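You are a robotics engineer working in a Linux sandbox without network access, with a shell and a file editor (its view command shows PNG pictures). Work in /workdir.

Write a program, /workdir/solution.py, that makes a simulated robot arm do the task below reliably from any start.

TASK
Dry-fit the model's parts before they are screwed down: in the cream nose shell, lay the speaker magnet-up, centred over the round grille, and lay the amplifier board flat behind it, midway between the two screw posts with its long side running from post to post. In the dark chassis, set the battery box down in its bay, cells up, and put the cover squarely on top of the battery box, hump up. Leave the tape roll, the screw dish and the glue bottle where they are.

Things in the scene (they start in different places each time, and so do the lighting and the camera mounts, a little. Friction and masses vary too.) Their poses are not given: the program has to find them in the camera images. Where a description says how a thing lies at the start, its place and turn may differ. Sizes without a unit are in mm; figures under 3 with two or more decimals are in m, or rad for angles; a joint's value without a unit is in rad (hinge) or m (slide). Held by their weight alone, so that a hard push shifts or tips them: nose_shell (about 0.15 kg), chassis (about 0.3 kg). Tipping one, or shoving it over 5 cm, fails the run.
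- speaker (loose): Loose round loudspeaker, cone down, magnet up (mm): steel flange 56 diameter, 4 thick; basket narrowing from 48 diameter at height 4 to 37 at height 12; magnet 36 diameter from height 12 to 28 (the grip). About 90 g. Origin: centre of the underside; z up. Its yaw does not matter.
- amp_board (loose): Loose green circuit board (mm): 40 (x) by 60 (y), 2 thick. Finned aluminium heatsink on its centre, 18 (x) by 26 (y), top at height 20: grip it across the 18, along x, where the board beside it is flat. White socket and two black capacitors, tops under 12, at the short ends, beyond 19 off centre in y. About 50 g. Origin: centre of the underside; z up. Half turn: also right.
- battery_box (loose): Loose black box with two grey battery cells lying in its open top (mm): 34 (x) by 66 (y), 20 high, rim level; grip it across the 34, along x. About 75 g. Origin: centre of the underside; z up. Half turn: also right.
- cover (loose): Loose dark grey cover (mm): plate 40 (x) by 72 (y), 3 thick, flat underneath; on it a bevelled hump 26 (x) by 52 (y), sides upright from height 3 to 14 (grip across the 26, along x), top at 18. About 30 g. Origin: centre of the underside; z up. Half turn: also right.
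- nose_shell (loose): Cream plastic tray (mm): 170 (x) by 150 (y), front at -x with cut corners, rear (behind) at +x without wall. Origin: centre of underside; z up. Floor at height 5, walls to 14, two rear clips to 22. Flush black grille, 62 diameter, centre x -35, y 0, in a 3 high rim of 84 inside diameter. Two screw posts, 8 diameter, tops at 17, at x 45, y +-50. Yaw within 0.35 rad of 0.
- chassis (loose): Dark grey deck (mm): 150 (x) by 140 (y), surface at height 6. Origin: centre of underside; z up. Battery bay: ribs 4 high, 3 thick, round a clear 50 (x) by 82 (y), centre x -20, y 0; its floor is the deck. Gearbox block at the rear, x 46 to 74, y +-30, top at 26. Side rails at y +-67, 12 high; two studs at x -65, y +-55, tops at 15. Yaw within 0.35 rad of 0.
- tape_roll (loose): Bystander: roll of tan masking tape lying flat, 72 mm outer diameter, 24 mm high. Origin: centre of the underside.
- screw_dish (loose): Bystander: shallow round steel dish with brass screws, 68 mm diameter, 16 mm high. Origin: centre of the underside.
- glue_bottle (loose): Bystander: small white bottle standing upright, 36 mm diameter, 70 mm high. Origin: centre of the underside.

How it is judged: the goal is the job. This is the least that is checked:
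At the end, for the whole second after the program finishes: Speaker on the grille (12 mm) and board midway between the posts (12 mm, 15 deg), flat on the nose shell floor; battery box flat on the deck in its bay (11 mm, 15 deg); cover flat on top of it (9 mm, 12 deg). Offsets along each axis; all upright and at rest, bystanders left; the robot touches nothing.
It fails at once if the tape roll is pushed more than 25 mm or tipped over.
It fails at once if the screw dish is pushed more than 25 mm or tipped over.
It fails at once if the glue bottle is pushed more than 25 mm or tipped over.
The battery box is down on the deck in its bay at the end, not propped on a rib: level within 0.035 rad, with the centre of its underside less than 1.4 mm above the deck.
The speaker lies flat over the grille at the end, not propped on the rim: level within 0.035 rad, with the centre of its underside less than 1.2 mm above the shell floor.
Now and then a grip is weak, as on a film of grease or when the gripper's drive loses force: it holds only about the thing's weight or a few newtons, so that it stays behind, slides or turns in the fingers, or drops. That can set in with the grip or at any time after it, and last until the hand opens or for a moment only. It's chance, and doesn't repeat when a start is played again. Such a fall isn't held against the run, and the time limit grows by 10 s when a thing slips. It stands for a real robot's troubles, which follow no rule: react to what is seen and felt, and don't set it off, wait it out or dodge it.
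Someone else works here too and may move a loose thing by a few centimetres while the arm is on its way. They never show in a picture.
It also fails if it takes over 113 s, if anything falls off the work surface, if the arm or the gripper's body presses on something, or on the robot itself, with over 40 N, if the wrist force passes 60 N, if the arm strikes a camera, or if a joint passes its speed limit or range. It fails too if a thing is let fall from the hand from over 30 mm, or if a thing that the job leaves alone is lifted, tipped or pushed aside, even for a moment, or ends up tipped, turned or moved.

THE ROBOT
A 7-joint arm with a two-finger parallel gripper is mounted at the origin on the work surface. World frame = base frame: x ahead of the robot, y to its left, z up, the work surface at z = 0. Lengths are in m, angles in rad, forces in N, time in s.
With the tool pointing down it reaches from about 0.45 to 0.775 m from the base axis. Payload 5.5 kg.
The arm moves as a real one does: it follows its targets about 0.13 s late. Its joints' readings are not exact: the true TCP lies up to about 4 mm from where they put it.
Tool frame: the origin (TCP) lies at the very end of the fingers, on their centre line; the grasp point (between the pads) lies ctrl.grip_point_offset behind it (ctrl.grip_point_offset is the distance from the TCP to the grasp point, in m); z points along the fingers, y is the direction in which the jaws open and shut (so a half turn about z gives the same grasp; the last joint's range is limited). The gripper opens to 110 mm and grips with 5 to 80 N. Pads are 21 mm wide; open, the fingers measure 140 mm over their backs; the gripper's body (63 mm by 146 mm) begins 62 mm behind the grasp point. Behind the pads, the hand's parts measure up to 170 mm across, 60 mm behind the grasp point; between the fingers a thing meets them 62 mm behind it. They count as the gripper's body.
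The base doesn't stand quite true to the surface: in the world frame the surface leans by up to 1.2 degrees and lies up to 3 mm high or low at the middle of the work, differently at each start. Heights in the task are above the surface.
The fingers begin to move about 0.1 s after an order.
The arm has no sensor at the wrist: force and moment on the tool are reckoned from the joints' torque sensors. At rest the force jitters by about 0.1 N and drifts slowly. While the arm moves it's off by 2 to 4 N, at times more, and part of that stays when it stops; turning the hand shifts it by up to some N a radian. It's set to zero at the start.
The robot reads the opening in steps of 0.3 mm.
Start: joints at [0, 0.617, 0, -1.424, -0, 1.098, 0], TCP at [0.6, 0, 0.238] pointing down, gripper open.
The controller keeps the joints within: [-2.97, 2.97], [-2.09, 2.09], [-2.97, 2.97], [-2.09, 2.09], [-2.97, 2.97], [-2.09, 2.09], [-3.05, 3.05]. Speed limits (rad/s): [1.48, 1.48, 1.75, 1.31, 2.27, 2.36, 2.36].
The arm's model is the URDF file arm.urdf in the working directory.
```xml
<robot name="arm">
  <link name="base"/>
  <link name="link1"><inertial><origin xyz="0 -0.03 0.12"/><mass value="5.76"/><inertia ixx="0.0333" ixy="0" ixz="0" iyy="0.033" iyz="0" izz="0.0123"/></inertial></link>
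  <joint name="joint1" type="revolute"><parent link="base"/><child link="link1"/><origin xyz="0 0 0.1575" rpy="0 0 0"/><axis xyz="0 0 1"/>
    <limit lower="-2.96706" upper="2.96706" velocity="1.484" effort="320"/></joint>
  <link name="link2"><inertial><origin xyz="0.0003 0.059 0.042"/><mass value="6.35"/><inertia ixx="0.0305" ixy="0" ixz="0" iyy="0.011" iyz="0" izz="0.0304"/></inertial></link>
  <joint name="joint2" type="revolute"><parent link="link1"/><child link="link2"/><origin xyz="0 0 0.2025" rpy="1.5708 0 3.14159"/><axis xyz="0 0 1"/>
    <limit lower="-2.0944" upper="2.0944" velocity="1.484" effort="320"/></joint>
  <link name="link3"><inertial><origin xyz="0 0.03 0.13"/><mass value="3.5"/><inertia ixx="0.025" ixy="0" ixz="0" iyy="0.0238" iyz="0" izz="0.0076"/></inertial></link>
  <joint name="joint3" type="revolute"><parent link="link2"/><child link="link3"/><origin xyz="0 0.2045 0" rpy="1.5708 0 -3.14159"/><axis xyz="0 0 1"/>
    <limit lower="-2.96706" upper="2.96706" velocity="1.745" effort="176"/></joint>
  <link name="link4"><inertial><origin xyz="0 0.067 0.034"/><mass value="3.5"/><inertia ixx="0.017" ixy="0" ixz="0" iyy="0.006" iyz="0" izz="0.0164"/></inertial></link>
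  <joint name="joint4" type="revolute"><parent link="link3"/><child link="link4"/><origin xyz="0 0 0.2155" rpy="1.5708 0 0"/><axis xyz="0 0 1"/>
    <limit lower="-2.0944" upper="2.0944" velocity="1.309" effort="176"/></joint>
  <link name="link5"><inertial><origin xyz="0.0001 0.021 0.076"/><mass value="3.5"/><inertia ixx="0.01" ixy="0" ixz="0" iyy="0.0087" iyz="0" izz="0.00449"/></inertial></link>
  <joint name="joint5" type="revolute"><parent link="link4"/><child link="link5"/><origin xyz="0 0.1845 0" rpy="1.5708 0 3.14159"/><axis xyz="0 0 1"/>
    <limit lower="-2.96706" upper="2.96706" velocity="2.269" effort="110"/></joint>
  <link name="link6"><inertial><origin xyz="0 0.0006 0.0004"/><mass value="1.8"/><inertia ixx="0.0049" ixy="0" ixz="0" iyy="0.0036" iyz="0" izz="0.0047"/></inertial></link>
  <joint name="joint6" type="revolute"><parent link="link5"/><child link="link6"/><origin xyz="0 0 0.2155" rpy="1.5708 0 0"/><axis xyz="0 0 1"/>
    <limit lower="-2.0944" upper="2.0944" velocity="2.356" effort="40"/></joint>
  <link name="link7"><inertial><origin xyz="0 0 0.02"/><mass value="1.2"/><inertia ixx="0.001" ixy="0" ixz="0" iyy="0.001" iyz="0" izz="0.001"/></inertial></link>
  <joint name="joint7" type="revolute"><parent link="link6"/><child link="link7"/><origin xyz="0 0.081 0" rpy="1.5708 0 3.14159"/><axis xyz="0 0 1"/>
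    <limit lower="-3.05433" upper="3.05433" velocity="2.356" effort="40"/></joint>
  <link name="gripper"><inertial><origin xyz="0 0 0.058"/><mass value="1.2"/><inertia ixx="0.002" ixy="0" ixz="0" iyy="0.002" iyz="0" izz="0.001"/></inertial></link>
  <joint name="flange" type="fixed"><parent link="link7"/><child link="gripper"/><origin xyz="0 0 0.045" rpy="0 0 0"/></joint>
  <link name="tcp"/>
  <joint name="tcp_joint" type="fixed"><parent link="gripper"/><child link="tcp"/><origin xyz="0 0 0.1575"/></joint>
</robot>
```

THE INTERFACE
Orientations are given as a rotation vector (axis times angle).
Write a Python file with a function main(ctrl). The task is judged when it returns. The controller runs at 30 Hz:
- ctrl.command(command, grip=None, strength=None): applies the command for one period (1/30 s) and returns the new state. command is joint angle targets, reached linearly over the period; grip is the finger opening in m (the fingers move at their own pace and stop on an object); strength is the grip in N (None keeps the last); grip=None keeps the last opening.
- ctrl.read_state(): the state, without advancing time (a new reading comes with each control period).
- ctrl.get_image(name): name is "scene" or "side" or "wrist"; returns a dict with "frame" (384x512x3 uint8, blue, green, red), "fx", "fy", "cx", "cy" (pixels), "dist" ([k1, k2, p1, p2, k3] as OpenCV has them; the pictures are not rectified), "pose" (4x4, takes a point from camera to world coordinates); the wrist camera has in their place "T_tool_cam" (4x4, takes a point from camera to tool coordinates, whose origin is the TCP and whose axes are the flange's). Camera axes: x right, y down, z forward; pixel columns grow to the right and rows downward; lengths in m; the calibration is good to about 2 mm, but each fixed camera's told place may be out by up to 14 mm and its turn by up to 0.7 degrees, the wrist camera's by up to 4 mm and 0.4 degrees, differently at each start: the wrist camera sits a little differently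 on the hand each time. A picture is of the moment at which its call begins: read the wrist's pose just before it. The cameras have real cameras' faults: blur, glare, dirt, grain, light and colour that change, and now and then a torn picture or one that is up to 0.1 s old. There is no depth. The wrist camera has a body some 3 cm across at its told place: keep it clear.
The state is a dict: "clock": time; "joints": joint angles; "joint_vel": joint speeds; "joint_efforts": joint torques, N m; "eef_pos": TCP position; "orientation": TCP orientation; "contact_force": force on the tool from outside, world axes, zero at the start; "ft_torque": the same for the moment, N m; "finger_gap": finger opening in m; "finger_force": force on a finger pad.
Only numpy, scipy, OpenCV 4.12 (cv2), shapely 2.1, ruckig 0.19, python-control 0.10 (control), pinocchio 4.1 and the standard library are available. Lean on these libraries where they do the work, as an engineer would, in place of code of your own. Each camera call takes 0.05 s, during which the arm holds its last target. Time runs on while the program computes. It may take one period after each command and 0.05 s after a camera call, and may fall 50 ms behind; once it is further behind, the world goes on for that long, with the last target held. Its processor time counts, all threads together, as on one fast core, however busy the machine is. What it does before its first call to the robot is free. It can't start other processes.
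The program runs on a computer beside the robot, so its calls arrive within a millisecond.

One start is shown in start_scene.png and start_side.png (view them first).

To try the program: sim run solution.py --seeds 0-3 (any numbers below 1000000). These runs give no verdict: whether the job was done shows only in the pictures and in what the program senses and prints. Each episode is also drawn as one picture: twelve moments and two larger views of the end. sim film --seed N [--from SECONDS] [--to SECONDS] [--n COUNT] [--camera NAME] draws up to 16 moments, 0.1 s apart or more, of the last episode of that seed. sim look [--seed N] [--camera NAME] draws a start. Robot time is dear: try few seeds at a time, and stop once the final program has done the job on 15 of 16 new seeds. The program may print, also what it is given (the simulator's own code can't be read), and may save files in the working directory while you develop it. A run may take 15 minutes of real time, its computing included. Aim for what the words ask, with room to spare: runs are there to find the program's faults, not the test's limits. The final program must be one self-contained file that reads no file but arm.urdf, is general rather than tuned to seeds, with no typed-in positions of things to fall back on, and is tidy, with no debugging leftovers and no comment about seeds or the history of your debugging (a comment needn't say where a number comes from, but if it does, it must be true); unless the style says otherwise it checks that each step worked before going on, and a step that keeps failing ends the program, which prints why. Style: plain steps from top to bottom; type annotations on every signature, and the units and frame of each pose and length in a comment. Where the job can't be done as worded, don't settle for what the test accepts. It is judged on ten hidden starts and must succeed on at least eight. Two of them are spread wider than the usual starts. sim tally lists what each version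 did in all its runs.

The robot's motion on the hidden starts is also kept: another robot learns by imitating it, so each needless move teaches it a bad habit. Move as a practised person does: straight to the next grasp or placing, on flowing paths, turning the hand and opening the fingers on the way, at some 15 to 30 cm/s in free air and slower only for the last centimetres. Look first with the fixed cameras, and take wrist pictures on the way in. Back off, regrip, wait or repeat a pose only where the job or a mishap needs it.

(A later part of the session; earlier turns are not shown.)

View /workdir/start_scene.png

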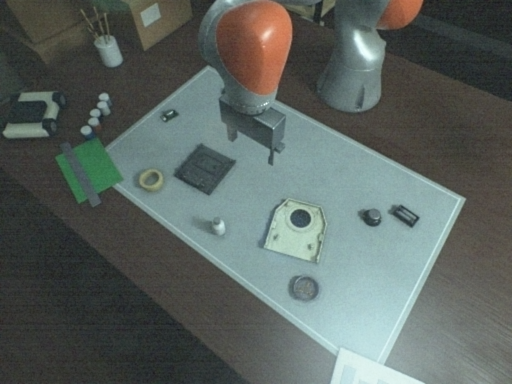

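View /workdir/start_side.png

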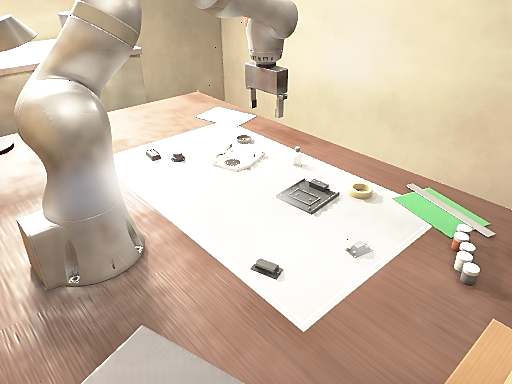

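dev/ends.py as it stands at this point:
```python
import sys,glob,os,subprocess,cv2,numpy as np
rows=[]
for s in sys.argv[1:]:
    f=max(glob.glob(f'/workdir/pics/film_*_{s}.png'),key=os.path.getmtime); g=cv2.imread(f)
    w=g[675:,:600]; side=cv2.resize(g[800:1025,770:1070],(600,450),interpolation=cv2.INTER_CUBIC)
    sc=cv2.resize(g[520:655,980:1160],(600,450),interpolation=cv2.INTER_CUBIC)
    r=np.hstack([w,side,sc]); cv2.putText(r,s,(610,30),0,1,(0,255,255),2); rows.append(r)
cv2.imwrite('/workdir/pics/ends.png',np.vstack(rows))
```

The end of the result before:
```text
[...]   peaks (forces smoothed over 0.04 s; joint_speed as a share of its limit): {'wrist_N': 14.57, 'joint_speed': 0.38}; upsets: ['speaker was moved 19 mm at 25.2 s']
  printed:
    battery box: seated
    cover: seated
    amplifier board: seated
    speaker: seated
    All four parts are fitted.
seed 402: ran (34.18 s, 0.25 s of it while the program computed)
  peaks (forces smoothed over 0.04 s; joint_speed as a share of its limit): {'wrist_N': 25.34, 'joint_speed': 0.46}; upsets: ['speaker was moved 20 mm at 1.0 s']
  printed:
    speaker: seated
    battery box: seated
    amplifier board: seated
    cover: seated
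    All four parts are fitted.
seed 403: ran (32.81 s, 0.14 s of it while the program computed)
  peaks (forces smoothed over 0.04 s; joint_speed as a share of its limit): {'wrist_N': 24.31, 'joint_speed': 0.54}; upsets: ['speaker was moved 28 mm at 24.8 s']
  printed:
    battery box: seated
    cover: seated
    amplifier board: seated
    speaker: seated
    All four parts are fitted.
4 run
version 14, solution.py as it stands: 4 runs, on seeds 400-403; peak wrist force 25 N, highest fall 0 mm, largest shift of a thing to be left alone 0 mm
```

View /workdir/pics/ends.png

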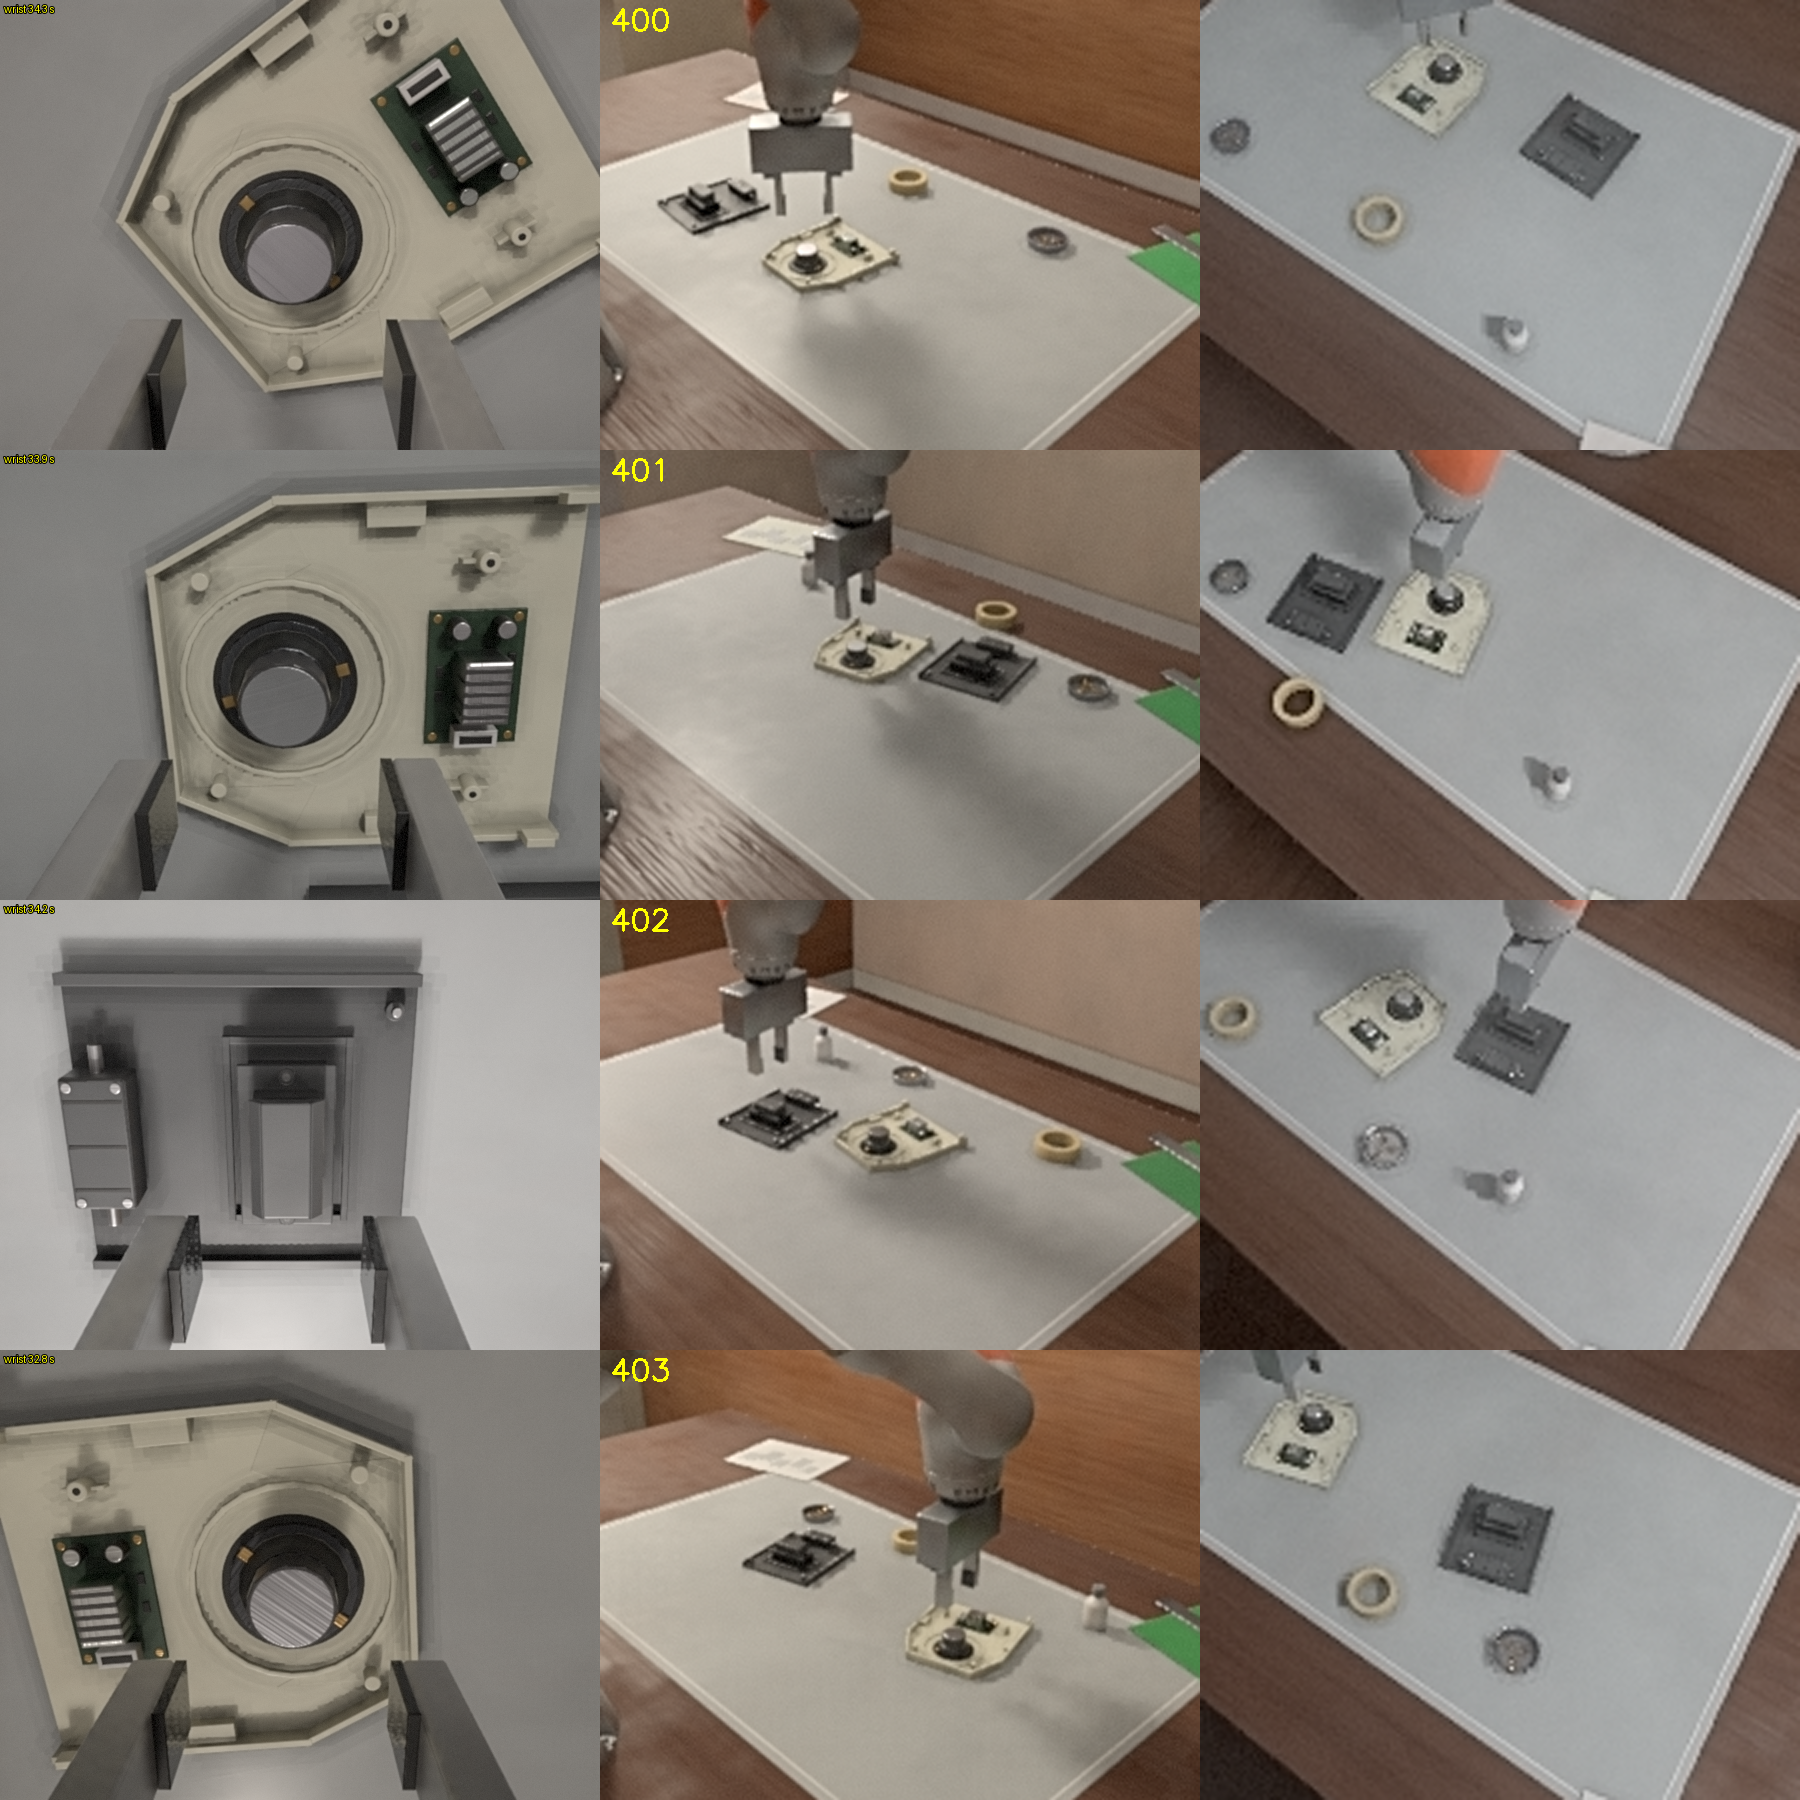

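```bash
cd /workdir; export OMP_NUM_THREADS=1 OPENBLAS_NUM_THREADS=1; sim run solution.py --seeds 404-407 | grep -v drawn; python3 dev/ends.py 404 405 406 407; sim tally | tail -1
```

View /workdir/pics/ends.png

```text
seed 404: ran (32.83 s, 0.13 s of it while the program computed)
  peaks (forces smoothed over 0.04 s; joint_speed as a share of its limit): {'wrist_N': 18.99, 'joint_speed': 0.49}; upsets: ['speaker was moved 27 mm at 16.3 s']
  printed:
    amplifier board: seated
    battery box: seated
    cover: seated
    speaker: seated
    All four parts are fitted.
seed 405: ran (34.25 s, 0.12 s of it while the program computed)
  peaks (forces smoothed over 0.04 s; joint_speed as a share of its limit): {'wrist_N': 19.62, 'joint_speed': 0.59}
  printed:
    amplifier board: seated
    battery box: seated
    cover: seated
    speaker: seated
    All four parts are fitted.
seed 406: ran (36.35 s, 0.12 s of it while the program computed)
  peaks (forces smoothed over 0.04 s; joint_speed as a share of its limit): {'wrist_N': 18.5, 'joint_speed': 0.59}
  printed:
    battery box: seated
    amplifier board: it may not lie right, and is looked at from above
    amplifier board: seated
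    cover: seated
    speaker: seated
    All four parts are fitted.
seed 407: ran (67.08 s, 1.92 s of it while the program computed)
  peaks (forces smoothed over 0.04 s; joint_speed as a share of its limit): {'wrist_N': 21.7, 'joint_speed': 0.67}
  printed:
    speaker: seated
    amplifier board: seated
    battery box: the fingers closed to 26 mm
    battery box: the fingers closed to 26 mm
    battery box: the fingers closed to 20 mm
    battery box: the wrist camera cannot make out the battery box
    battery box: seated
    cover: a finger met something on the way down
    cover: a finger met something on the way down
    cover: a finger met something on the way down
    cover: a finger met something on the way down
    cover: a finger met something on the way down
    cover: a finger met something on the way down
    cover: a finger met something on the way down
    cover: a finger met something on the way down
    Stopped: the cover keeps going wrong.
4 run
version 14, solution.py as it stands: 8 runs, on seeds 400-407; peak wrist force 25 N, highest fall 0 mm, largest shift of a thing to be left alone 0 mm
```

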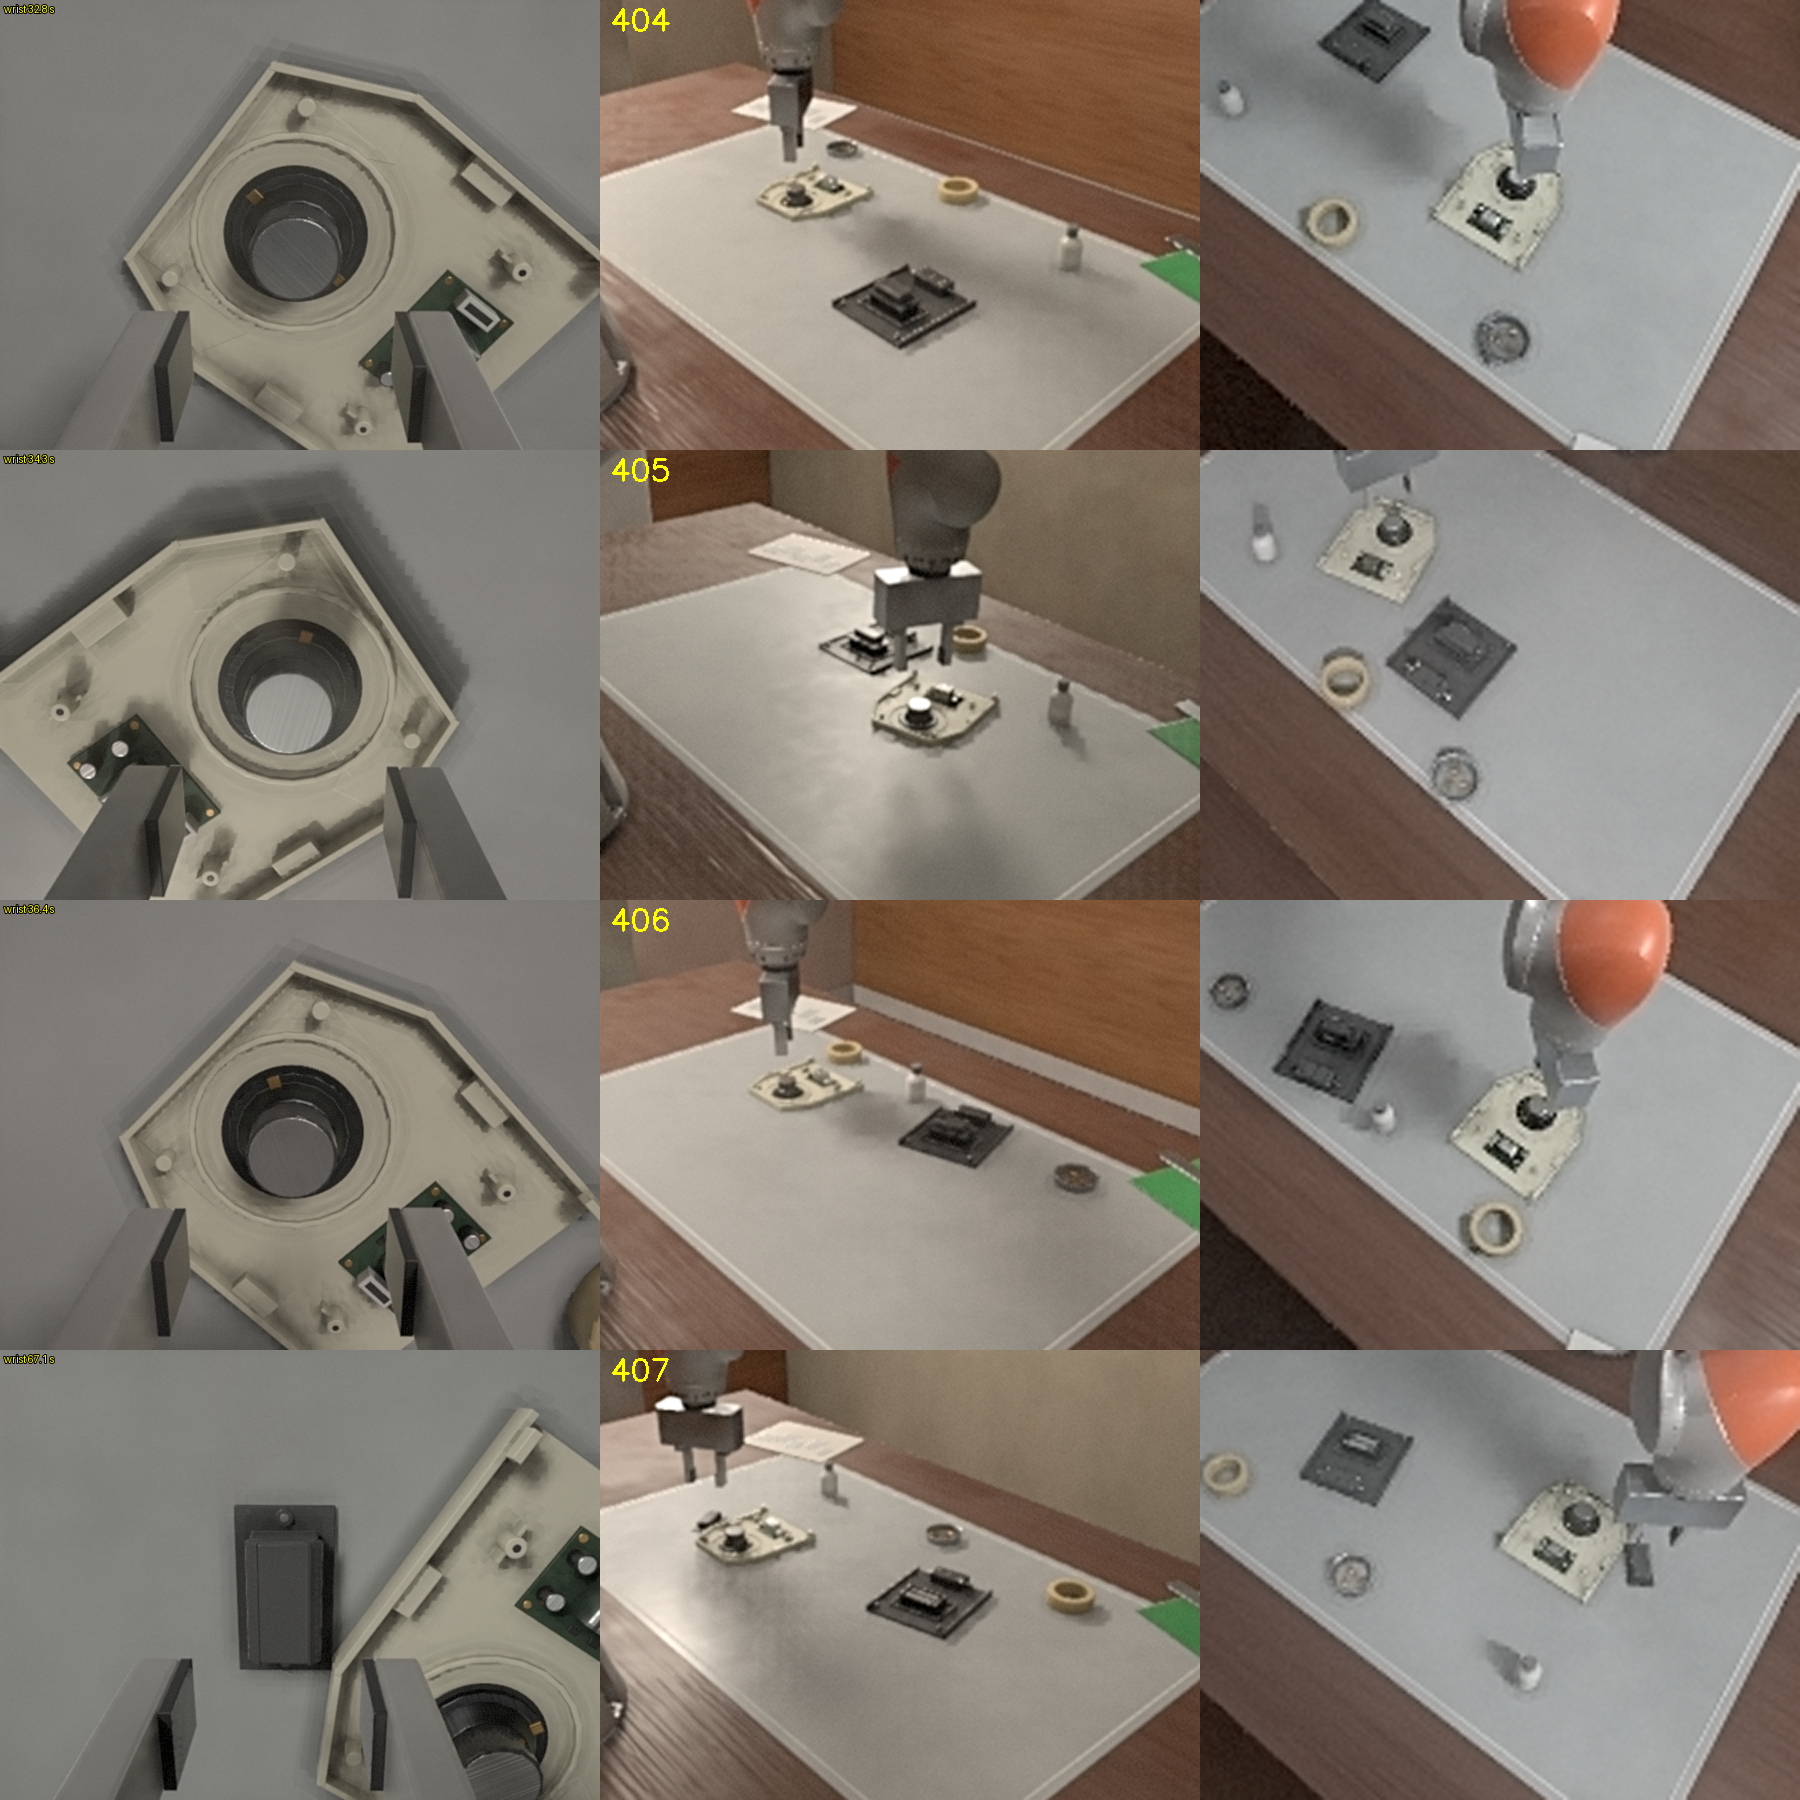

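```bash
cd /workdir; cat solution.py | sed -n 1,640p
```

```bash
cd /workdir; cat solution.py | sed -n 641,1000p
```

```bash
cd /workdir; cat solution.py | sed -n '1001,$p'; ls dev; cat dev/run.py dev/snap.py dev/t_v.py dev/t_q.py dev/ed.py
```

```bash
cd /workdir; sim film --seed 407 --from 14 --to 44 --n 16 --camera wrist
```

```text
"""Dry-fit the speaker, amplifier board, battery box and cover in the nose shell and chassis.

The fixed cameras say roughly where things lie. On the way in to each grasp and each placing,
the edges of a model of the thing are fitted to wrist pictures and the hand steers to the result.

Units: m, rad, N, s, except for the shape tables, which are in mm. A pose is a 4x4 matrix that
takes a point from a thing's own frame (origin at the centre of its underside, z up) or from the
tool frame to the world frame, unless its comment names another frame.
"""
from collections import deque
from copy import copy
from dataclasses import dataclass, field
from itertools import product
from typing import Any, Callable, Sequence

import cv2
import numpy as np
import pinocchio as pin
import ruckig
from numpy.lib.stride_tricks import sliding_window_view
from scipy.optimize import linear_sum_assignment
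from scipy.spatial import ConvexHull
from shapely import MultiPoint, Point, Polygon, contains_xy

Array = np.ndarray
cv2.setNumThreads(1)


class Mishap(Exception):
    """A step did not work but can be tried again; the message says what happened."""


class Lost(Mishap):
    """A thing is not where it was thought to be."""


class GiveUp(Exception):
    """The job cannot be completed; the message says why."""


# ---------------------------------------------------------------- poses

def make_pose(position: Sequence[float], yaw: float = 0.0) -> Array:
    """Level pose at a position (m), turned by yaw (rad) about z."""
    pose = np.eye(4)
    pose[:3, :3] = pin.exp3(np.array([0.0, 0.0, yaw]))
    pose[:3, 3] = position
    return pose


def apply(pose: Array, points: Array) -> Array:
    """Points (m) taken from the pose's own frame to its parent frame."""
    return points @ pose[:3, :3].T + pose[:3, 3]


def yaw_of(pose: Array) -> float:
    """Heading (rad) of the pose's x axis in its parent frame."""
    return float(np.arctan2(pose[1, 0], pose[0, 0]))


def lean_of(pose: Array) -> float:
    """Angle (rad) between the pose's z axis and its parent frame's."""
    return float(np.arccos(np.clip(pose[2, 2], -1.0, 1.0)))


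def wrap_half_turn(angle: float) -> float:
    """The angle (rad) nearest to zero that differs by whole half turns."""
    return (angle + np.pi / 2) % np.pi - np.pi / 2


# ---------------------------------------------------------------- shapes

DARKER, LIGHTER = -1, 1


@dataclass
class Solid:
    """A convex piece of a thing, between two level outlines (corners in m, the thing's frame)."""
    bottom: Array
    top: Array
    edges: str = "t"                         # those that show: t(op), b(ottom), u(pright)
    inside: int = 0                          # DARKER or LIGHTER than what borders it, if known
    weight: float = 1.0                      # how densely its edges are sampled
    shade: tuple[float, float] = (0.3, 0.2)  # brightness of top and sides, as a share of the mat's
    sunk: bool = False                       # it lies in a hollow of another solid, and shows

    @property
    def corners(self) -> Array:
        """All corners (m, the thing's frame), the top ones first."""
        return np.vstack([self.top, self.bottom])


def prism(outline: Array, low: float, high: float, top: Array | None = None, **looks: Any) -> Solid:
    """Solid from an outline and two heights (mm); it tapers if a top outline is given."""
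    upper = outline if top is None else top
    return Solid(np.c_[outline, np.full(len(outline), low)] / 1000,
                 np.c_[upper, np.full(len(upper), high)] / 1000, **looks)


def rect(size_x: float, size_y: float, x: float = 0.0, y: float = 0.0) -> Array:
    """Outline of a rectangle centred at x, y (mm)."""
    return np.array([[-1, -1], [1, -1], [1, 1], [-1, 1]]) * [size_x / 2, size_y / 2] + [x, y]


def disc(diameter: float, x: float = 0.0, y: float = 0.0) -> Array:
    """Outline of a circle centred at x, y (mm)."""
    angles = np.linspace(0, 2 * np.pi, 24 if diameter > 20 else 8, endpoint=False)
    return np.c_[np.cos(angles), np.sin(angles)] * diameter / 2 + [x, y]


def strip(start: Array, end: Array, width: float) -> Array:
    """Outline of a straight wall along a centre line (mm)."""
    along = (end - start) / np.linalg.norm(end - start)
    across = np.array([-along[1], along[0]]) * width / 2
    return np.array([start - across, end - across, end + across, start + across])


class Shape:
    """A thing made of solids, listed from the bottom up, with points sampled along its edges."""

    def __init__(self, solids: list[Solid], spacing: float) -> None:
        """spacing: distance (m) between edge points."""
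        self.solids = solids
        self.corners = np.vstack([solid.corners for solid in solids])            # m, own frame
        self.radius = float(np.linalg.norm(self.corners[:, :2], axis=1).max())  # m
        grid = np.array(list(product(np.arange(-13, 14) * 0.003, repeat=2)))
        grid = grid[contains_xy(Polygon(solids[0].bottom).buffer(-0.002), grid)]
        self.underside = np.c_[grid, np.zeros(len(grid))]  # m, own frame: points a part may rest on
        samples = []
        for solid in solids:
            lines = {"t": (solid.top, np.roll(solid.top, -1, axis=0)),
                     "b": (solid.bottom, np.roll(solid.bottom, -1, axis=0)),
                     "u": (solid.bottom, solid.top)}
            for start, end in (line for kind in solid.edges for line in zip(*lines[kind])):
                length = np.linalg.norm(end - start)
                count = max(1, round(length * solid.weight / spacing))
                inward = (solid.corners.mean(axis=0) - (start + end) / 2) * [1, 1, 0]
                samples += [(start + (end - start) * (i + 0.5) / count, (end - start) / length,
                             inward * solid.inside, solid.sunk) for i in range(count)]
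        # Each edge point (m, own frame), its edge's direction, and the way to its lighter side.
        self.points, self.tangents, self.lighter, self.sunk = (np.array(column) for column in zip(*samples))
        faces = [np.unique(ConvexHull(solid.corners).equations.round(6), axis=0)
                 for solid in solids if np.ptp(solid.corners[:, 2]) > 0.0015]
        self.faces = np.vstack(faces)  # outward normal and offset of each face that can hide an edge
        self.first_face = np.cumsum([0] + [len(group) for group in faces[:-1]])
        self.clearances = (self.faces[:, :3] @ self.points.T + self.faces[:, 3:] + 1e-4).astype("f4")

    def edges_seen(self, pose: Array, eye: Array) -> Array:
        """Indices of the edge points that the shape does not hide from an eye (m, world)."""
        local_eye = apply(np.linalg.inv(pose), eye)
        rate = (self.faces[:, :3] @ local_eye + self.faces[:, 3]).astype("f4")[:, None] - self.clearances
        crossing = -self.clearances / np.where(rate == 0, np.float32(1e-9), rate)
        enters = np.maximum.reduceat(np.where(rate < 0, crossing, 0), self.first_face)
        leaves = np.minimum.reduceat(np.where(rate >= 0, crossing, 1), self.first_face)
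        return np.flatnonzero(self.sunk | ~(np.maximum(enters, 0) < leaves).any(axis=0))

    def heights_at(self, places: Array) -> Array:
        """Height (m) of its upper side over places (x, y in m, own frame); -inf beside it."""
        return np.max([np.where(contains_xy(Polygon(solid.top), places), solid.top[0, 2], -np.inf)
                       for solid in self.solids], axis=0)


def shell_shape() -> Shape:
    """Nose shell: floor, grille, walls and screw posts."""
    outline = np.array([[85, 75], [-37, 75], [-85, 49.5], [-85, -49.5], [-37, -75], [85, -75]], float)
    return Shape([prism(outline, 0, 5), prism(disc(62, -35), 4, 5.2, inside=DARKER)]
                 + [prism(strip(start, end, 3), 0, 14) for start, end in zip(outline, outline[1:])]
                 + [prism(disc(8, 45, y), 5, 17) for y in (-50, 50)], 0.005)


def chassis_shape() -> Shape:
    """Chassis. Its rails count for little, as their shadows look much like them."""
    return Shape([prism(rect(148.5, 129.5), 0, 6, inside=DARKER, weight=0.6)]
                 + [prism(rect(150, 4.5, 0, y), 0, 12, weight=0.5) for y in (-67, 67)]
                 + [prism(rect(3, 88, x), 6, 10) for x in (-46.5, 6.5)]
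                 + [prism(rect(50, 3, -20, y), 6, 10, weight=1.5) for y in (-42.5, 42.5)]
                 + [prism(rect(14, 9.5, -20, y), 6, 6.4, inside=DARKER, weight=2) for y in (-25, 25)]
                 + [prism(disc(4, -65, y), 14, 15, inside=LIGHTER) for y in (-55, 55)]
                 + [prism(rect(27, 58, 60), 6, 26)]
                 + [prism(disc(4, x, y), 26, 27, inside=LIGHTER) for x in (50, 70) for y in (-26, 26)], 0.005)


def finger_solids(gap: float) -> list[Solid]:
    """Pads and fingers at an opening (m), in the tool frame."""
    inner = gap * 1000 / 2
    return ([prism(rect(21, 3, 0, side * (inner + 1.5)), -26.5, 0, edges="tbu") for side in (-1, 1)]
            + [prism(rect(21, 11.8, 0, side * (inner + 8.9)), -70, 0, edges="tu") for side in (-1, 1)])


SPEAKER = Shape([prism(disc(55.7), 0, 4, edges="tb", inside=DARKER, shade=(0.23, 0.15)),
                 prism(disc(48), 4, 12, disc(37), edges="", shade=(0.23, 0.23)),
                 prism(disc(36), 12, 25, edges="", shade=(0.25, 0.25)),
                 prism(disc(33.5), 25, 28, shade=(0.75, 0.25))], 0.003)
BOARD = Shape([prism(rect(40, 60), 0, 2, inside=DARKER, shade=(0.2, 0.2))]
              + [prism(rect(20, 7, 0, y), 2, 10, edges="", shade=(0.75, 0.3)) for y in (-24.5, 24.5)]
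              + [prism(rect(18, 26), 2, 20, shade=(0.7, 0.3))], 0.003)
BATTERY = Shape([prism(rect(34, 66), 0, 20, edges="tbu", inside=DARKER, shade=(0.2, 0.15)),
                 prism(rect(29, 56), 19, 20.2, inside=DARKER, shade=(0.2, 0.2))]
                + [prism(rect(13, 49, x), 13.5, 14.5, inside=LIGHTER, shade=(0.63, 0.63), sunk=True)
                   for x in (-7, 7)], 0.003)
COVER = Shape([prism(rect(40, 72), 0, 3, inside=DARKER, shade=(0.3, 0.25)),
               prism(rect(26, 51), 3, 12),
               prism(rect(26, 51), 12, 18, rect(18.5, 50), shade=(0.27, 0.3))], 0.003)
DISH = Shape([prism(disc(68), 0, 16, shade=(0.5, 0.35)), prism(disc(54), 15, 16, shade=(0.65, 0.65))], 0.005)
SHELL, CHASSIS = shell_shape(), chassis_shape()


# ---------------------------------------------------------------- pictures

CHANNEL_MEAN = np.full((1, 3), 1 / 3, "f4")
HALF_CLEAR = 14.0  # grey levels per pixel at which an edge counts as half clear
SCATTER = np.random.default_rng(0).standard_normal((800, 6)).astype("f4")


class View:
    """One picture with its camera's calibration and a mask of the pixels that can be used."""

    def __init__(self, image: dict[str, Any], camera: Array) -> None:
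        """camera: pose of the camera in the world."""
        self.frame = image["frame"].astype("f4")
        self.frame *= 128 / max(float(np.percentile(self.frame[::8, ::8], 75)), 20)
        self.matrix = np.array([[image["fx"], 0, image["cx"]], [0, image["fy"], image["cy"]], [0, 0, 1]])
        self.distortion = np.asarray(image["dist"], float)
        self.camera = camera
        self.eye = camera[:3, 3]  # m, world
        self.usable = np.zeros(self.frame.shape[:2], np.uint8)
        self.usable[4:-4, 4:-4] = 1

    def project(self, points: Array) -> Array:
        """Pixels (column, row) of points (m, world)."""
        local = (points - self.eye) @ self.camera[:3, :3]
        flat = local[..., :2] / np.maximum(local[..., 2:], 0.01)
        square = np.minimum(flat[..., :1] ** 2 + flat[..., 1:] ** 2, 1.0)
        flat = flat * (1 + square * (self.distortion[0] + square * self.distortion[1]))
        return flat * self.matrix.diagonal()[:2] + self.matrix[:2, 2]

    def without(self, bodies: Sequence[Array]) -> "View":
        """The same picture with convex bodies masked, each given by its corners (m, world)."""
        view = copy(self)
        view.usable = self.usable.copy()
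        for corners in bodies:
            hull = cv2.convexHull(self.project(corners).round().astype(np.int32))
            cv2.fillConvexPoly(view.usable, hull, 0)
            cv2.polylines(view.usable, [hull], True, 0, 5)
        return view

    def is_usable(self, pixels: Array) -> Array:
        """Whether each pixel (column, row) is in the picture and not masked."""
        index = np.clip(pixels.round().astype(int), 0, np.array(self.usable.shape[::-1]) - 1)
        return self.usable[index[..., 1], index[..., 0]] > 0

    def brightness(self, points: Array) -> Array:
        """Grey levels at those of some points (m, world) that can be seen."""
        pixels = self.project(points)
        columns, rows = pixels[self.is_usable(pixels)].round().astype(int).T
        return self.frame[rows, columns].mean(axis=1)

    def onto_level(self, points: Array, height: float) -> Array:
        """x, y (m, world) where the sight lines through points (m, world) meet a level plane."""
        rays = points - self.eye
        return self.eye[:2] + rays[:, :2] * (height - self.eye[2]) / rays[:, 2:]

    def plan(self, corner: Array, size: tuple[int, int], cell: float) -> tuple[Array, Array]:
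        """The picture redrawn on a level grid, and which cells are usable.

        Columns run along world x and rows along world y from corner (m, world), cell (m) apart.
        """
        columns, rows = np.meshgrid(np.arange(size[0]), np.arange(size[1]))
        points = corner + np.dstack([columns, rows, np.zeros_like(rows)]) * cell
        pixels = self.project(points).astype("f4")
        pixels_per_cell = cell * self.matrix[0, 0] / np.linalg.norm(points.mean(axis=(0, 1)) - self.eye)
        frame = cv2.blur(self.frame, (3, 3)) if pixels_per_cell > 2 else self.frame
        return (cv2.remap(frame, pixels, None, cv2.INTER_LINEAR, borderMode=cv2.BORDER_REPLICATE),
                cv2.remap(self.usable, pixels, None, cv2.INTER_NEAREST))


def edge_field(plan: Array, usable: Array) -> Array:
    """Edge direction at each cell as a doubled angle, of length near 1 on a clear edge."""
    gx, gy = cv2.Sobel(plan, -1, 1, 0, scale=1 / 8), cv2.Sobel(plan, -1, 0, 1, scale=1 / 8)
    xx, yy, xy = (cv2.transform(a * b, CHANNEL_MEAN) for a, b in ((gx, gx), (gy, gy), (gx, gy)))
    weight = cv2.erode(usable, None) / (xx + yy + 6.0 ** 2)
    return cv2.GaussianBlur(cv2.merge([(xx - yy) * weight, 2 * xy * weight]), (3, 3), 0.7)


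def search(view: View, shape: Shape, around: Array, reach: Sequence[float], yaws: Array,
           cell: float, count: int) -> list[Array]:
    """The best few level poses of a shape within reach (m, in x and y) of a point (m, world)."""
    level = around[2] + 0.008
    half = int((shape.radius + 0.012) / cell)
    steps = (np.asarray(reach) / cell).astype(int)
    corner = np.r_[around[:2] - (steps + half) * cell, level]
    edges = edge_field(*view.plan(corner, tuple(2 * (steps + half) + 1), cell))
    scores = []
    for yaw in yaws:
        pose = make_pose(around, yaw)
< truncated lines 296-381 >
...s own axes.
    """
    pose, moved = start.copy(), np.zeros(6)
    facing = shape.edges_seen(pose, view.eye)
    match = in_view = 0.0
    for turn in range(3):
        seen = facing[view.is_usable(view.project(apply(pose, shape.points[facing])))]
        points, in_view = shape.points[seen], len(seen) / len(facing)
        if len(points) < 20:
            return Fit(start, 0.0, in_view)
        nudged = points + 1e-4 * np.vstack([np.zeros(3), np.eye(3)])[:, None]
        projected = view.project(apply(pose, nudged))
        pixels, rates = projected[0], (projected[1:] - projected[0]) / 1e-4
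        along = np.einsum("anp,na->np", rates, shape.tangents[seen])
        normals = along[:, ::-1] * [-1, 1] / np.linalg.norm(along, axis=1, keepdims=True)
        pull = np.einsum("anp,np->na", rates, normals)
        jacobian = np.c_[pull, np.cross(points, pull)] * freedom
        signs = np.sign((pull * shape.lighter[seen]).sum(axis=1))
        if turn == 0:
            step = likeliest_step(edge_peaks(edge_slopes(view, pixels, normals, signs, 20)), jacobian)
        else:
            step, match = fitted_step(edge_slopes(view, pixels, normals, signs, 5), jacobian, moved)
        moved += step
        pose = pose @ pin.exp6(step * freedom).homogeneous
    return Fit(pose, match, in_view)


def shading(view: View, shape: Shape, pose: Array) -> float:
    """How far (0..1) the picture is dark where a part is dark, and light on its top if that is of metal."""
    crown = shape.solids[-1]
    spots = np.vstack([share * crown.top + (1 - share) * crown.top.mean(axis=0) for share in (0.2, 0.4, 0.6, 0.8)])
    body, top = (view.brightness(apply(pose, points)) for points in (shape.underside, spots))
    if min(len(body), len(top)) < 4:
        return 0.5
    dark = np.percentile(body, 18) + 1
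    if dark > 0.62 * np.percentile(view.frame[::8, ::8], 95):
        return 0.0
    return float(np.clip((np.median(top) / dark - 1.1) / 0.7, 0, 1)) if crown.shade[0] > 0.6 else 1.0


def fit_fingers(view: View, gap: float) -> Fit:
    """Where the fingers (opening gap, m) appear, in a wrist picture whose camera pose is in the tool frame."""
    fingers = Shape(finger_solids(gap), 0.0025)
    freedom = np.array([0.004, 0.004, 0.004, 0.001, 0.001, 0.007])
    starts = product((-0.002, 0.002), (-0.004, 0, 0.004), (-0.002, 0.002))
    return max((refine(view, fingers, make_pose(start), freedom) for start in starts), key=lambda fit: fit.match)


def portrait(view: View, shape: Shape, pose: Array, corner: Array, size: int, cell: float) -> Array:
    """How a shape would look on the mat in a square plan (see View.plan) of the picture."""
    canvas = np.full((2 * size, 2 * size), 200, np.uint8)
    for solid in shape.solids:
        flat = view.onto_level(apply(pose, solid.corners), corner[2])
        pixels = ((flat - corner[:2]) / cell * 2 * 16).astype(np.int32)
        cv2.fillConvexPoly(canvas, cv2.convexHull(pixels), 200 * solid.shade[1], shift=4)
        cv2.fillConvexPoly(canvas, pixels[:len(solid.top)], 200 * solid.shade[0], shift=4)
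    return cv2.GaussianBlur(cv2.pyrDown(canvas).astype("f4"), (0, 0), 1.5)


def likeness(view: View, shapes: Sequence[Shape], spot: Array) -> tuple[Array, list[Array]]:
    """For each shape, how much the picture round a spot (m, world) resembles it (up to 1), and at what pose."""
    cell, half, slack = 0.002, 26, 5
    size, corner = 2 * half + 1, spot + [-half * cell, -half * cell, 0.01]
    plan, usable = view.plan(corner - [slack * cell, slack * cell, 0], (size + 2 * slack,) * 2, cell)
    grey = cv2.GaussianBlur(cv2.transform(plan, CHANNEL_MEAN), (0, 0), 1.1)
    grey = np.minimum(grey / np.percentile(grey[usable > 0], 65), 0.95) ** 1.35 * 200  # plays down shadows and glints
    window = np.hypot(*np.mgrid[-half:half + 1, -half:half + 1]) <= half - 1
    patches, weights = (sliding_window_view(layer, (size, size))[:, :, window].reshape(-1, window.sum())
                        for layer in (grey, usable.astype("f4")))
    counts = weights.sum(axis=1, keepdims=True) + 1e-3
    patches = (patches - (patches * weights).sum(axis=1, keepdims=True) / counts) * weights
    patches /= np.linalg.norm(patches, axis=1, keepdims=True) + 1e-3
    scores, poses = [], []
    for shape in shapes:
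        yaws = [0.0] if shape in (SPEAKER, DISH) else np.arange(12) * np.pi / 12
        looks = np.array([portrait(view, shape, make_pose(spot, yaw), corner, size, cell)[window] for yaw in yaws]).T
        spread = np.sqrt(np.maximum(weights @ looks ** 2 - (weights @ looks) ** 2 / counts, 1.0))
        correlation = patches @ looks / spread
        shift, turn = np.unravel_index(correlation.argmax(), correlation.shape)
        row, column = divmod(shift, 2 * slack + 1)
        scores.append(correlation[shift, turn])
        poses.append(make_pose(spot + np.array([column - slack, row - slack, 0]) * cell, yaws[turn]))
    near = np.pad(window, slack) & (usable > 0)
    low, high = np.percentile(grey[near], (15, 70))
    tint = np.log(plan[near & (grey <= low)].mean(axis=0) / plan[near & (grey >= high)].mean(axis=0))
    green = np.clip(tint[1] - (tint[0] + tint[2]) / 2, 0, 0.12) - 0.04  # only the board is green
    return np.array(scores) + [green * (shape is BOARD) for shape in shapes], poses


def darkness_at(view: View, spot: Array) -> float:
    """How much darker (0..1) than the mat the picture gets round a spot (m, world)."""
    plan, usable = view.plan(spot + [-0.045, -0.045, 0.01], (31, 31), 0.003)
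    low, high = np.percentile(cv2.transform(plan, CHANNEL_MEAN)[usable > 0], (5, 70))
    return float(1 - low / (high + 1))


def dark_spots(view: View) -> list[Array]:
    """Centres (m, world) of the part-sized dark patches within the arm's reach, darkest first."""
    cell, corner = 0.005, np.array([0.1, -0.7, 0.01])
    plan, usable = view.plan(corner, (160, 280), cell)
    grey = cv2.GaussianBlur(cv2.transform(plan, CHANNEL_MEAN), (0, 0), 0.8)
    mat = cv2.morphologyEx(grey, cv2.MORPH_CLOSE, cv2.getStructuringElement(cv2.MORPH_ELLIPSE, (17, 17)))
    darkness = cv2.GaussianBlur((1 - grey / (mat + 1)) * usable, (0, 0), 3.5)
    peaks = (darkness >= cv2.dilate(darkness, np.ones((9, 9), np.uint8))) & (darkness > 0.1)
    peaks &= mat > 0.45 * np.percentile(mat[usable > 0], 75)
    rows, columns = np.nonzero(peaks & (cv2.erode(usable, np.ones((5, 5), np.uint8)) > 0))
    order = np.argsort(-darkness[rows, columns])
    spots = np.c_[corner[:2] + np.c_[columns, rows][order] * cell, np.zeros(len(order))]
    return [spot for spot in spots if 0.36 < np.hypot(spot[0], spot[1]) < 0.81]


def large_dark_spot(view: View) -> Array:
    """Centre (m, world) of the clearest tray-sized dark patch in front of the arm."""
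    cell, corner, margin = 0.01, np.array([0.25, -0.55, 0.01]), 14
    plan, usable = view.plan(corner, (71, 111), cell)
    grey, middle = cv2.transform(plan, CHANNEL_MEAN), np.s_[margin:-margin, margin:-margin]
    darkness = 1 - np.minimum(grey / np.median(grey[middle][usable[middle] > 0]), 1.1)
    mean = cv2.blur(darkness * usable, (13, 13)) / np.maximum(cv2.blur(usable.astype("f4"), (13, 13)), 0.7)
    prominence = cv2.morphologyEx(mean, cv2.MORPH_TOPHAT, np.ones((17, 17), np.uint8))[middle]
    row, column = np.unravel_index(prominence.argmax(), prominence.shape)
    return np.r_[corner[:2] + (np.array([column, row]) + margin) * cell, 0.0]


# ---------------------------------------------------------------- the arm

PERIOD = 1 / 30          # s, one command
SHUTTER = 0.05           # s, for which a camera call holds the arm's target
REACH = (0.375, 0.795)   # m from the base axis
FOLDED = 0.42            # m from the base axis: the nearest that the elbow lets the wrist come
HAND_LENGTH = 0.2835     # m from the wrist to the TCP
TRAVEL_SPEED = 0.26      # m/s
LIFT_SPEED = 0.22        # m/s
GRIP_FORCE = 15.0        # N
TOOL_DOWN = np.diag([-1.0, 1.0, -1.0, 1.0])  # tool pointing down, in a level frame
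BALL = np.array([np.array(p) / np.linalg.norm(p) for p in product((-1, 0, 1), repeat=3) if any(p)])

# The hand points down, and moves in arm coordinates: radius (m) and bearing (rad) from the
# base, world z (m), and twist (rad) of the hand against the bearing.
RADIUS, BEARING, HEIGHT, TWIST = range(4)


def to_coordinates(tool: Array) -> Array:
    """Arm coordinates of a tool pose that points down."""
    x, y, z = tool[:3, 3]
    bearing = np.arctan2(y, x)
    return np.array([np.hypot(x, y), bearing, z, (yaw_of(tool) - bearing) % (2 * np.pi) - np.pi])


def to_tool_pose(coordinates: Array) -> Array:
    """Tool pose at arm coordinates. Close to the base the hand leans in, to keep the wrist far enough out."""
    radius, bearing, z, twist = coordinates
    outward = max(FOLDED - radius, np.clip(FOLDED + 0.02 - radius, 0, 0.04) ** 2 / 0.08)  # m; sets in gently
    lean = pin.exp6(np.array([0, 0, 0, 0, np.arcsin(outward / HAND_LENGTH), 0])).homogeneous
    place = make_pose([radius * np.cos(bearing), radius * np.sin(bearing), z], bearing)
    return place @ lean @ make_pose([0, 0, 0], twist) @ TOOL_DOWN


class Profile:
    """Jerk-limited motion of some arm coordinates that arrive together, replanned at every step."""

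    def __init__(self, axes: list[int], acceleration: list[float], jerk: list[float]) -> None:
        """acceleration, jerk: limits for each of the axes (m or rad, per s squared and cubed)."""
        self.axes, count = axes, len(axes)
        self.planner, self.path = ruckig.Ruckig(count), ruckig.Trajectory(count)
        self.plan = ruckig.InputParameter(count)
        self.plan.max_acceleration, self.plan.max_jerk = acceleration, jerk

    def advance(self, at: Array, goal: Array, speeds: Array, span: float) -> Sequence[float]:
        """Its coordinates a span (s) later; at, goal and the top speeds cover all arm coordinates."""
        start, end = at[self.axes], goal[self.axes]
        start = np.where(np.abs(end - start) < 1e-7, end, start)  # the planner balks at rounding errors
        self.plan.current_position, self.plan.target_position = start.tolist(), end.tolist()
        self.plan.max_velocity = speeds[self.axes].tolist()
        try:
            self.planner.calculate(self.plan, self.path)
            position, velocity, acceleration = self.path.at_time(span)
        except ruckig.RuckigError:  # coast for this step
            velocity, acceleration = self.plan.current_velocity, np.zeros(len(start))
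            position = start + np.array(velocity) * span
        self.plan.current_velocity = np.round(velocity, 7).tolist()
        self.plan.current_acceleration = np.round(acceleration, 7).tolist()
        return position

    def halt(self) -> None:
        """Drop the present speed and acceleration."""
        self.plan.current_velocity = self.plan.current_acceleration = [0.0] * len(self.axes)


class Arm:
    """Streams smooth motion towards a goal that may change at any time, and takes pictures."""

    def __init__(self, ctrl: Any) -> None:
        self.model = pin.buildModelFromUrdf("arm.urdf")
        self.data = self.model.createData()
        self.tcp = self.model.getFrameId("tcp")
        self.ctrl = ctrl
        self.state = ctrl.read_state()
        self.joints = np.array(self.state["joints"])  # rad, as last commanded
        self.at = to_coordinates(self.tool)           # arm coordinates, as last commanded
        self.opening: float | None = None             # m, as ordered
        self.camera: Array | None = None              # wrist camera's pose in the tool frame
        self.scene_shift = np.eye(4)                  # world frame correction of the scene camera's told pose
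        self.pushes = deque([0.0], maxlen=9)          # N, recent upward force on the tool
        self.owed = 0.0                               # s of motion to make up after a picture
        self.sideways = Profile([RADIUS, BEARING, TWIST], [0.6, 1.1, 4.0], [6.0, 11.0, 30.0])
        self.vertical = Profile([HEIGHT], [1.0], [8.0])

    @property
    def tool(self) -> Array:
        """Tool pose as the joints read."""
        return pin.SE3(pin.exp3(np.array(self.state["orientation"])), np.array(self.state["eef_pos"])).homogeneous

    @property
    def gap(self) -> float:
        """Finger opening (m) as read."""
        return self.state["finger_gap"]

    @property
    def push(self) -> float:
        """Rise (N) of the upward force on the tool over its recent level."""
        return self.pushes[-1] - float(np.median(self.pushes))

    @property
    def sweep(self) -> float:
        """Speed (m/s) of the wrist camera as it blurs pictures; motion along the tool counts for less."""
        jacobian = pin.computeFrameJacobian(self.model, self.data, np.array(self.state["joints"]), self.tcp)
        velocity = jacobian @ self.state["joint_vel"]
        x, y, z = velocity[:3] + np.cross(velocity[3:], self.camera[:3, 3])
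        return float(max(np.hypot(x, y), 0.8 * abs(z)))

    def solve_joints(self, tool: Array) -> Array:
        """Joint angles (rad) near the last ones for a tool pose, with the elbow kept upright."""
        joints = self.joints.copy()
        for _ in range(4):
            jacobian = pin.computeFrameJacobian(self.model, self.data, joints, self.tcp)
            pin.framesForwardKinematics(self.model, self.data, joints)
            error = pin.log6(self.data.oMf[self.tcp].actInv(pin.SE3(tool))).vector
            rows = np.vstack([jacobian, 0.02 * np.eye(7)[2], 0.003 * np.eye(7)])
            joints += np.linalg.lstsq(rows, np.r_[error, -0.02 * joints[2], np.zeros(7)], rcond=None)[0]
        return np.clip(joints, self.model.lowerPositionLimit + 0.01, self.model.upperPositionLimit - 0.01)

    def step(self, goal: Array, vertical_speed: float = LIFT_SPEED, ahead: float = 0.0) -> None:
        """Move for one period towards a goal (arm coordinates), running ahead (s) of a coming picture."""
        span, self.owed = PERIOD + ahead + self.owed, ahead
        speeds = np.array([0.2, TRAVEL_SPEED / self.at[RADIUS], vertical_speed, 1.4])
        for profile in (self.sideways, self.vertical):
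            self.at[profile.axes] = profile.advance(self.at, goal, speeds, span)
        change = self.solve_joints(to_tool_pose(self.at)) - self.joints
        self.joints = self.joints + change / max(1.0, np.abs(change / (0.75 * span * self.model.velocityLimit)).max())
        self.state = self.ctrl.command(self.joints, self.opening, GRIP_FORCE)
        self.pushes.append(self.state["contact_force"][2])

    def halt_at(self, height: float) -> None:
        """Stop a descent at once, with the target put back to a height (m, world)."""
        self.at[HEIGHT] = height
        self.vertical.halt()

    def move_fingers(self, opening: float, meanwhile: Callable[[], None] = lambda: None) -> None:
        """Stay in place while the fingers go to an opening (m) or stop on something."""
        self.opening, place, gaps, under_way = opening, self.at.copy(), [], self.state["clock"] + 0.22
```

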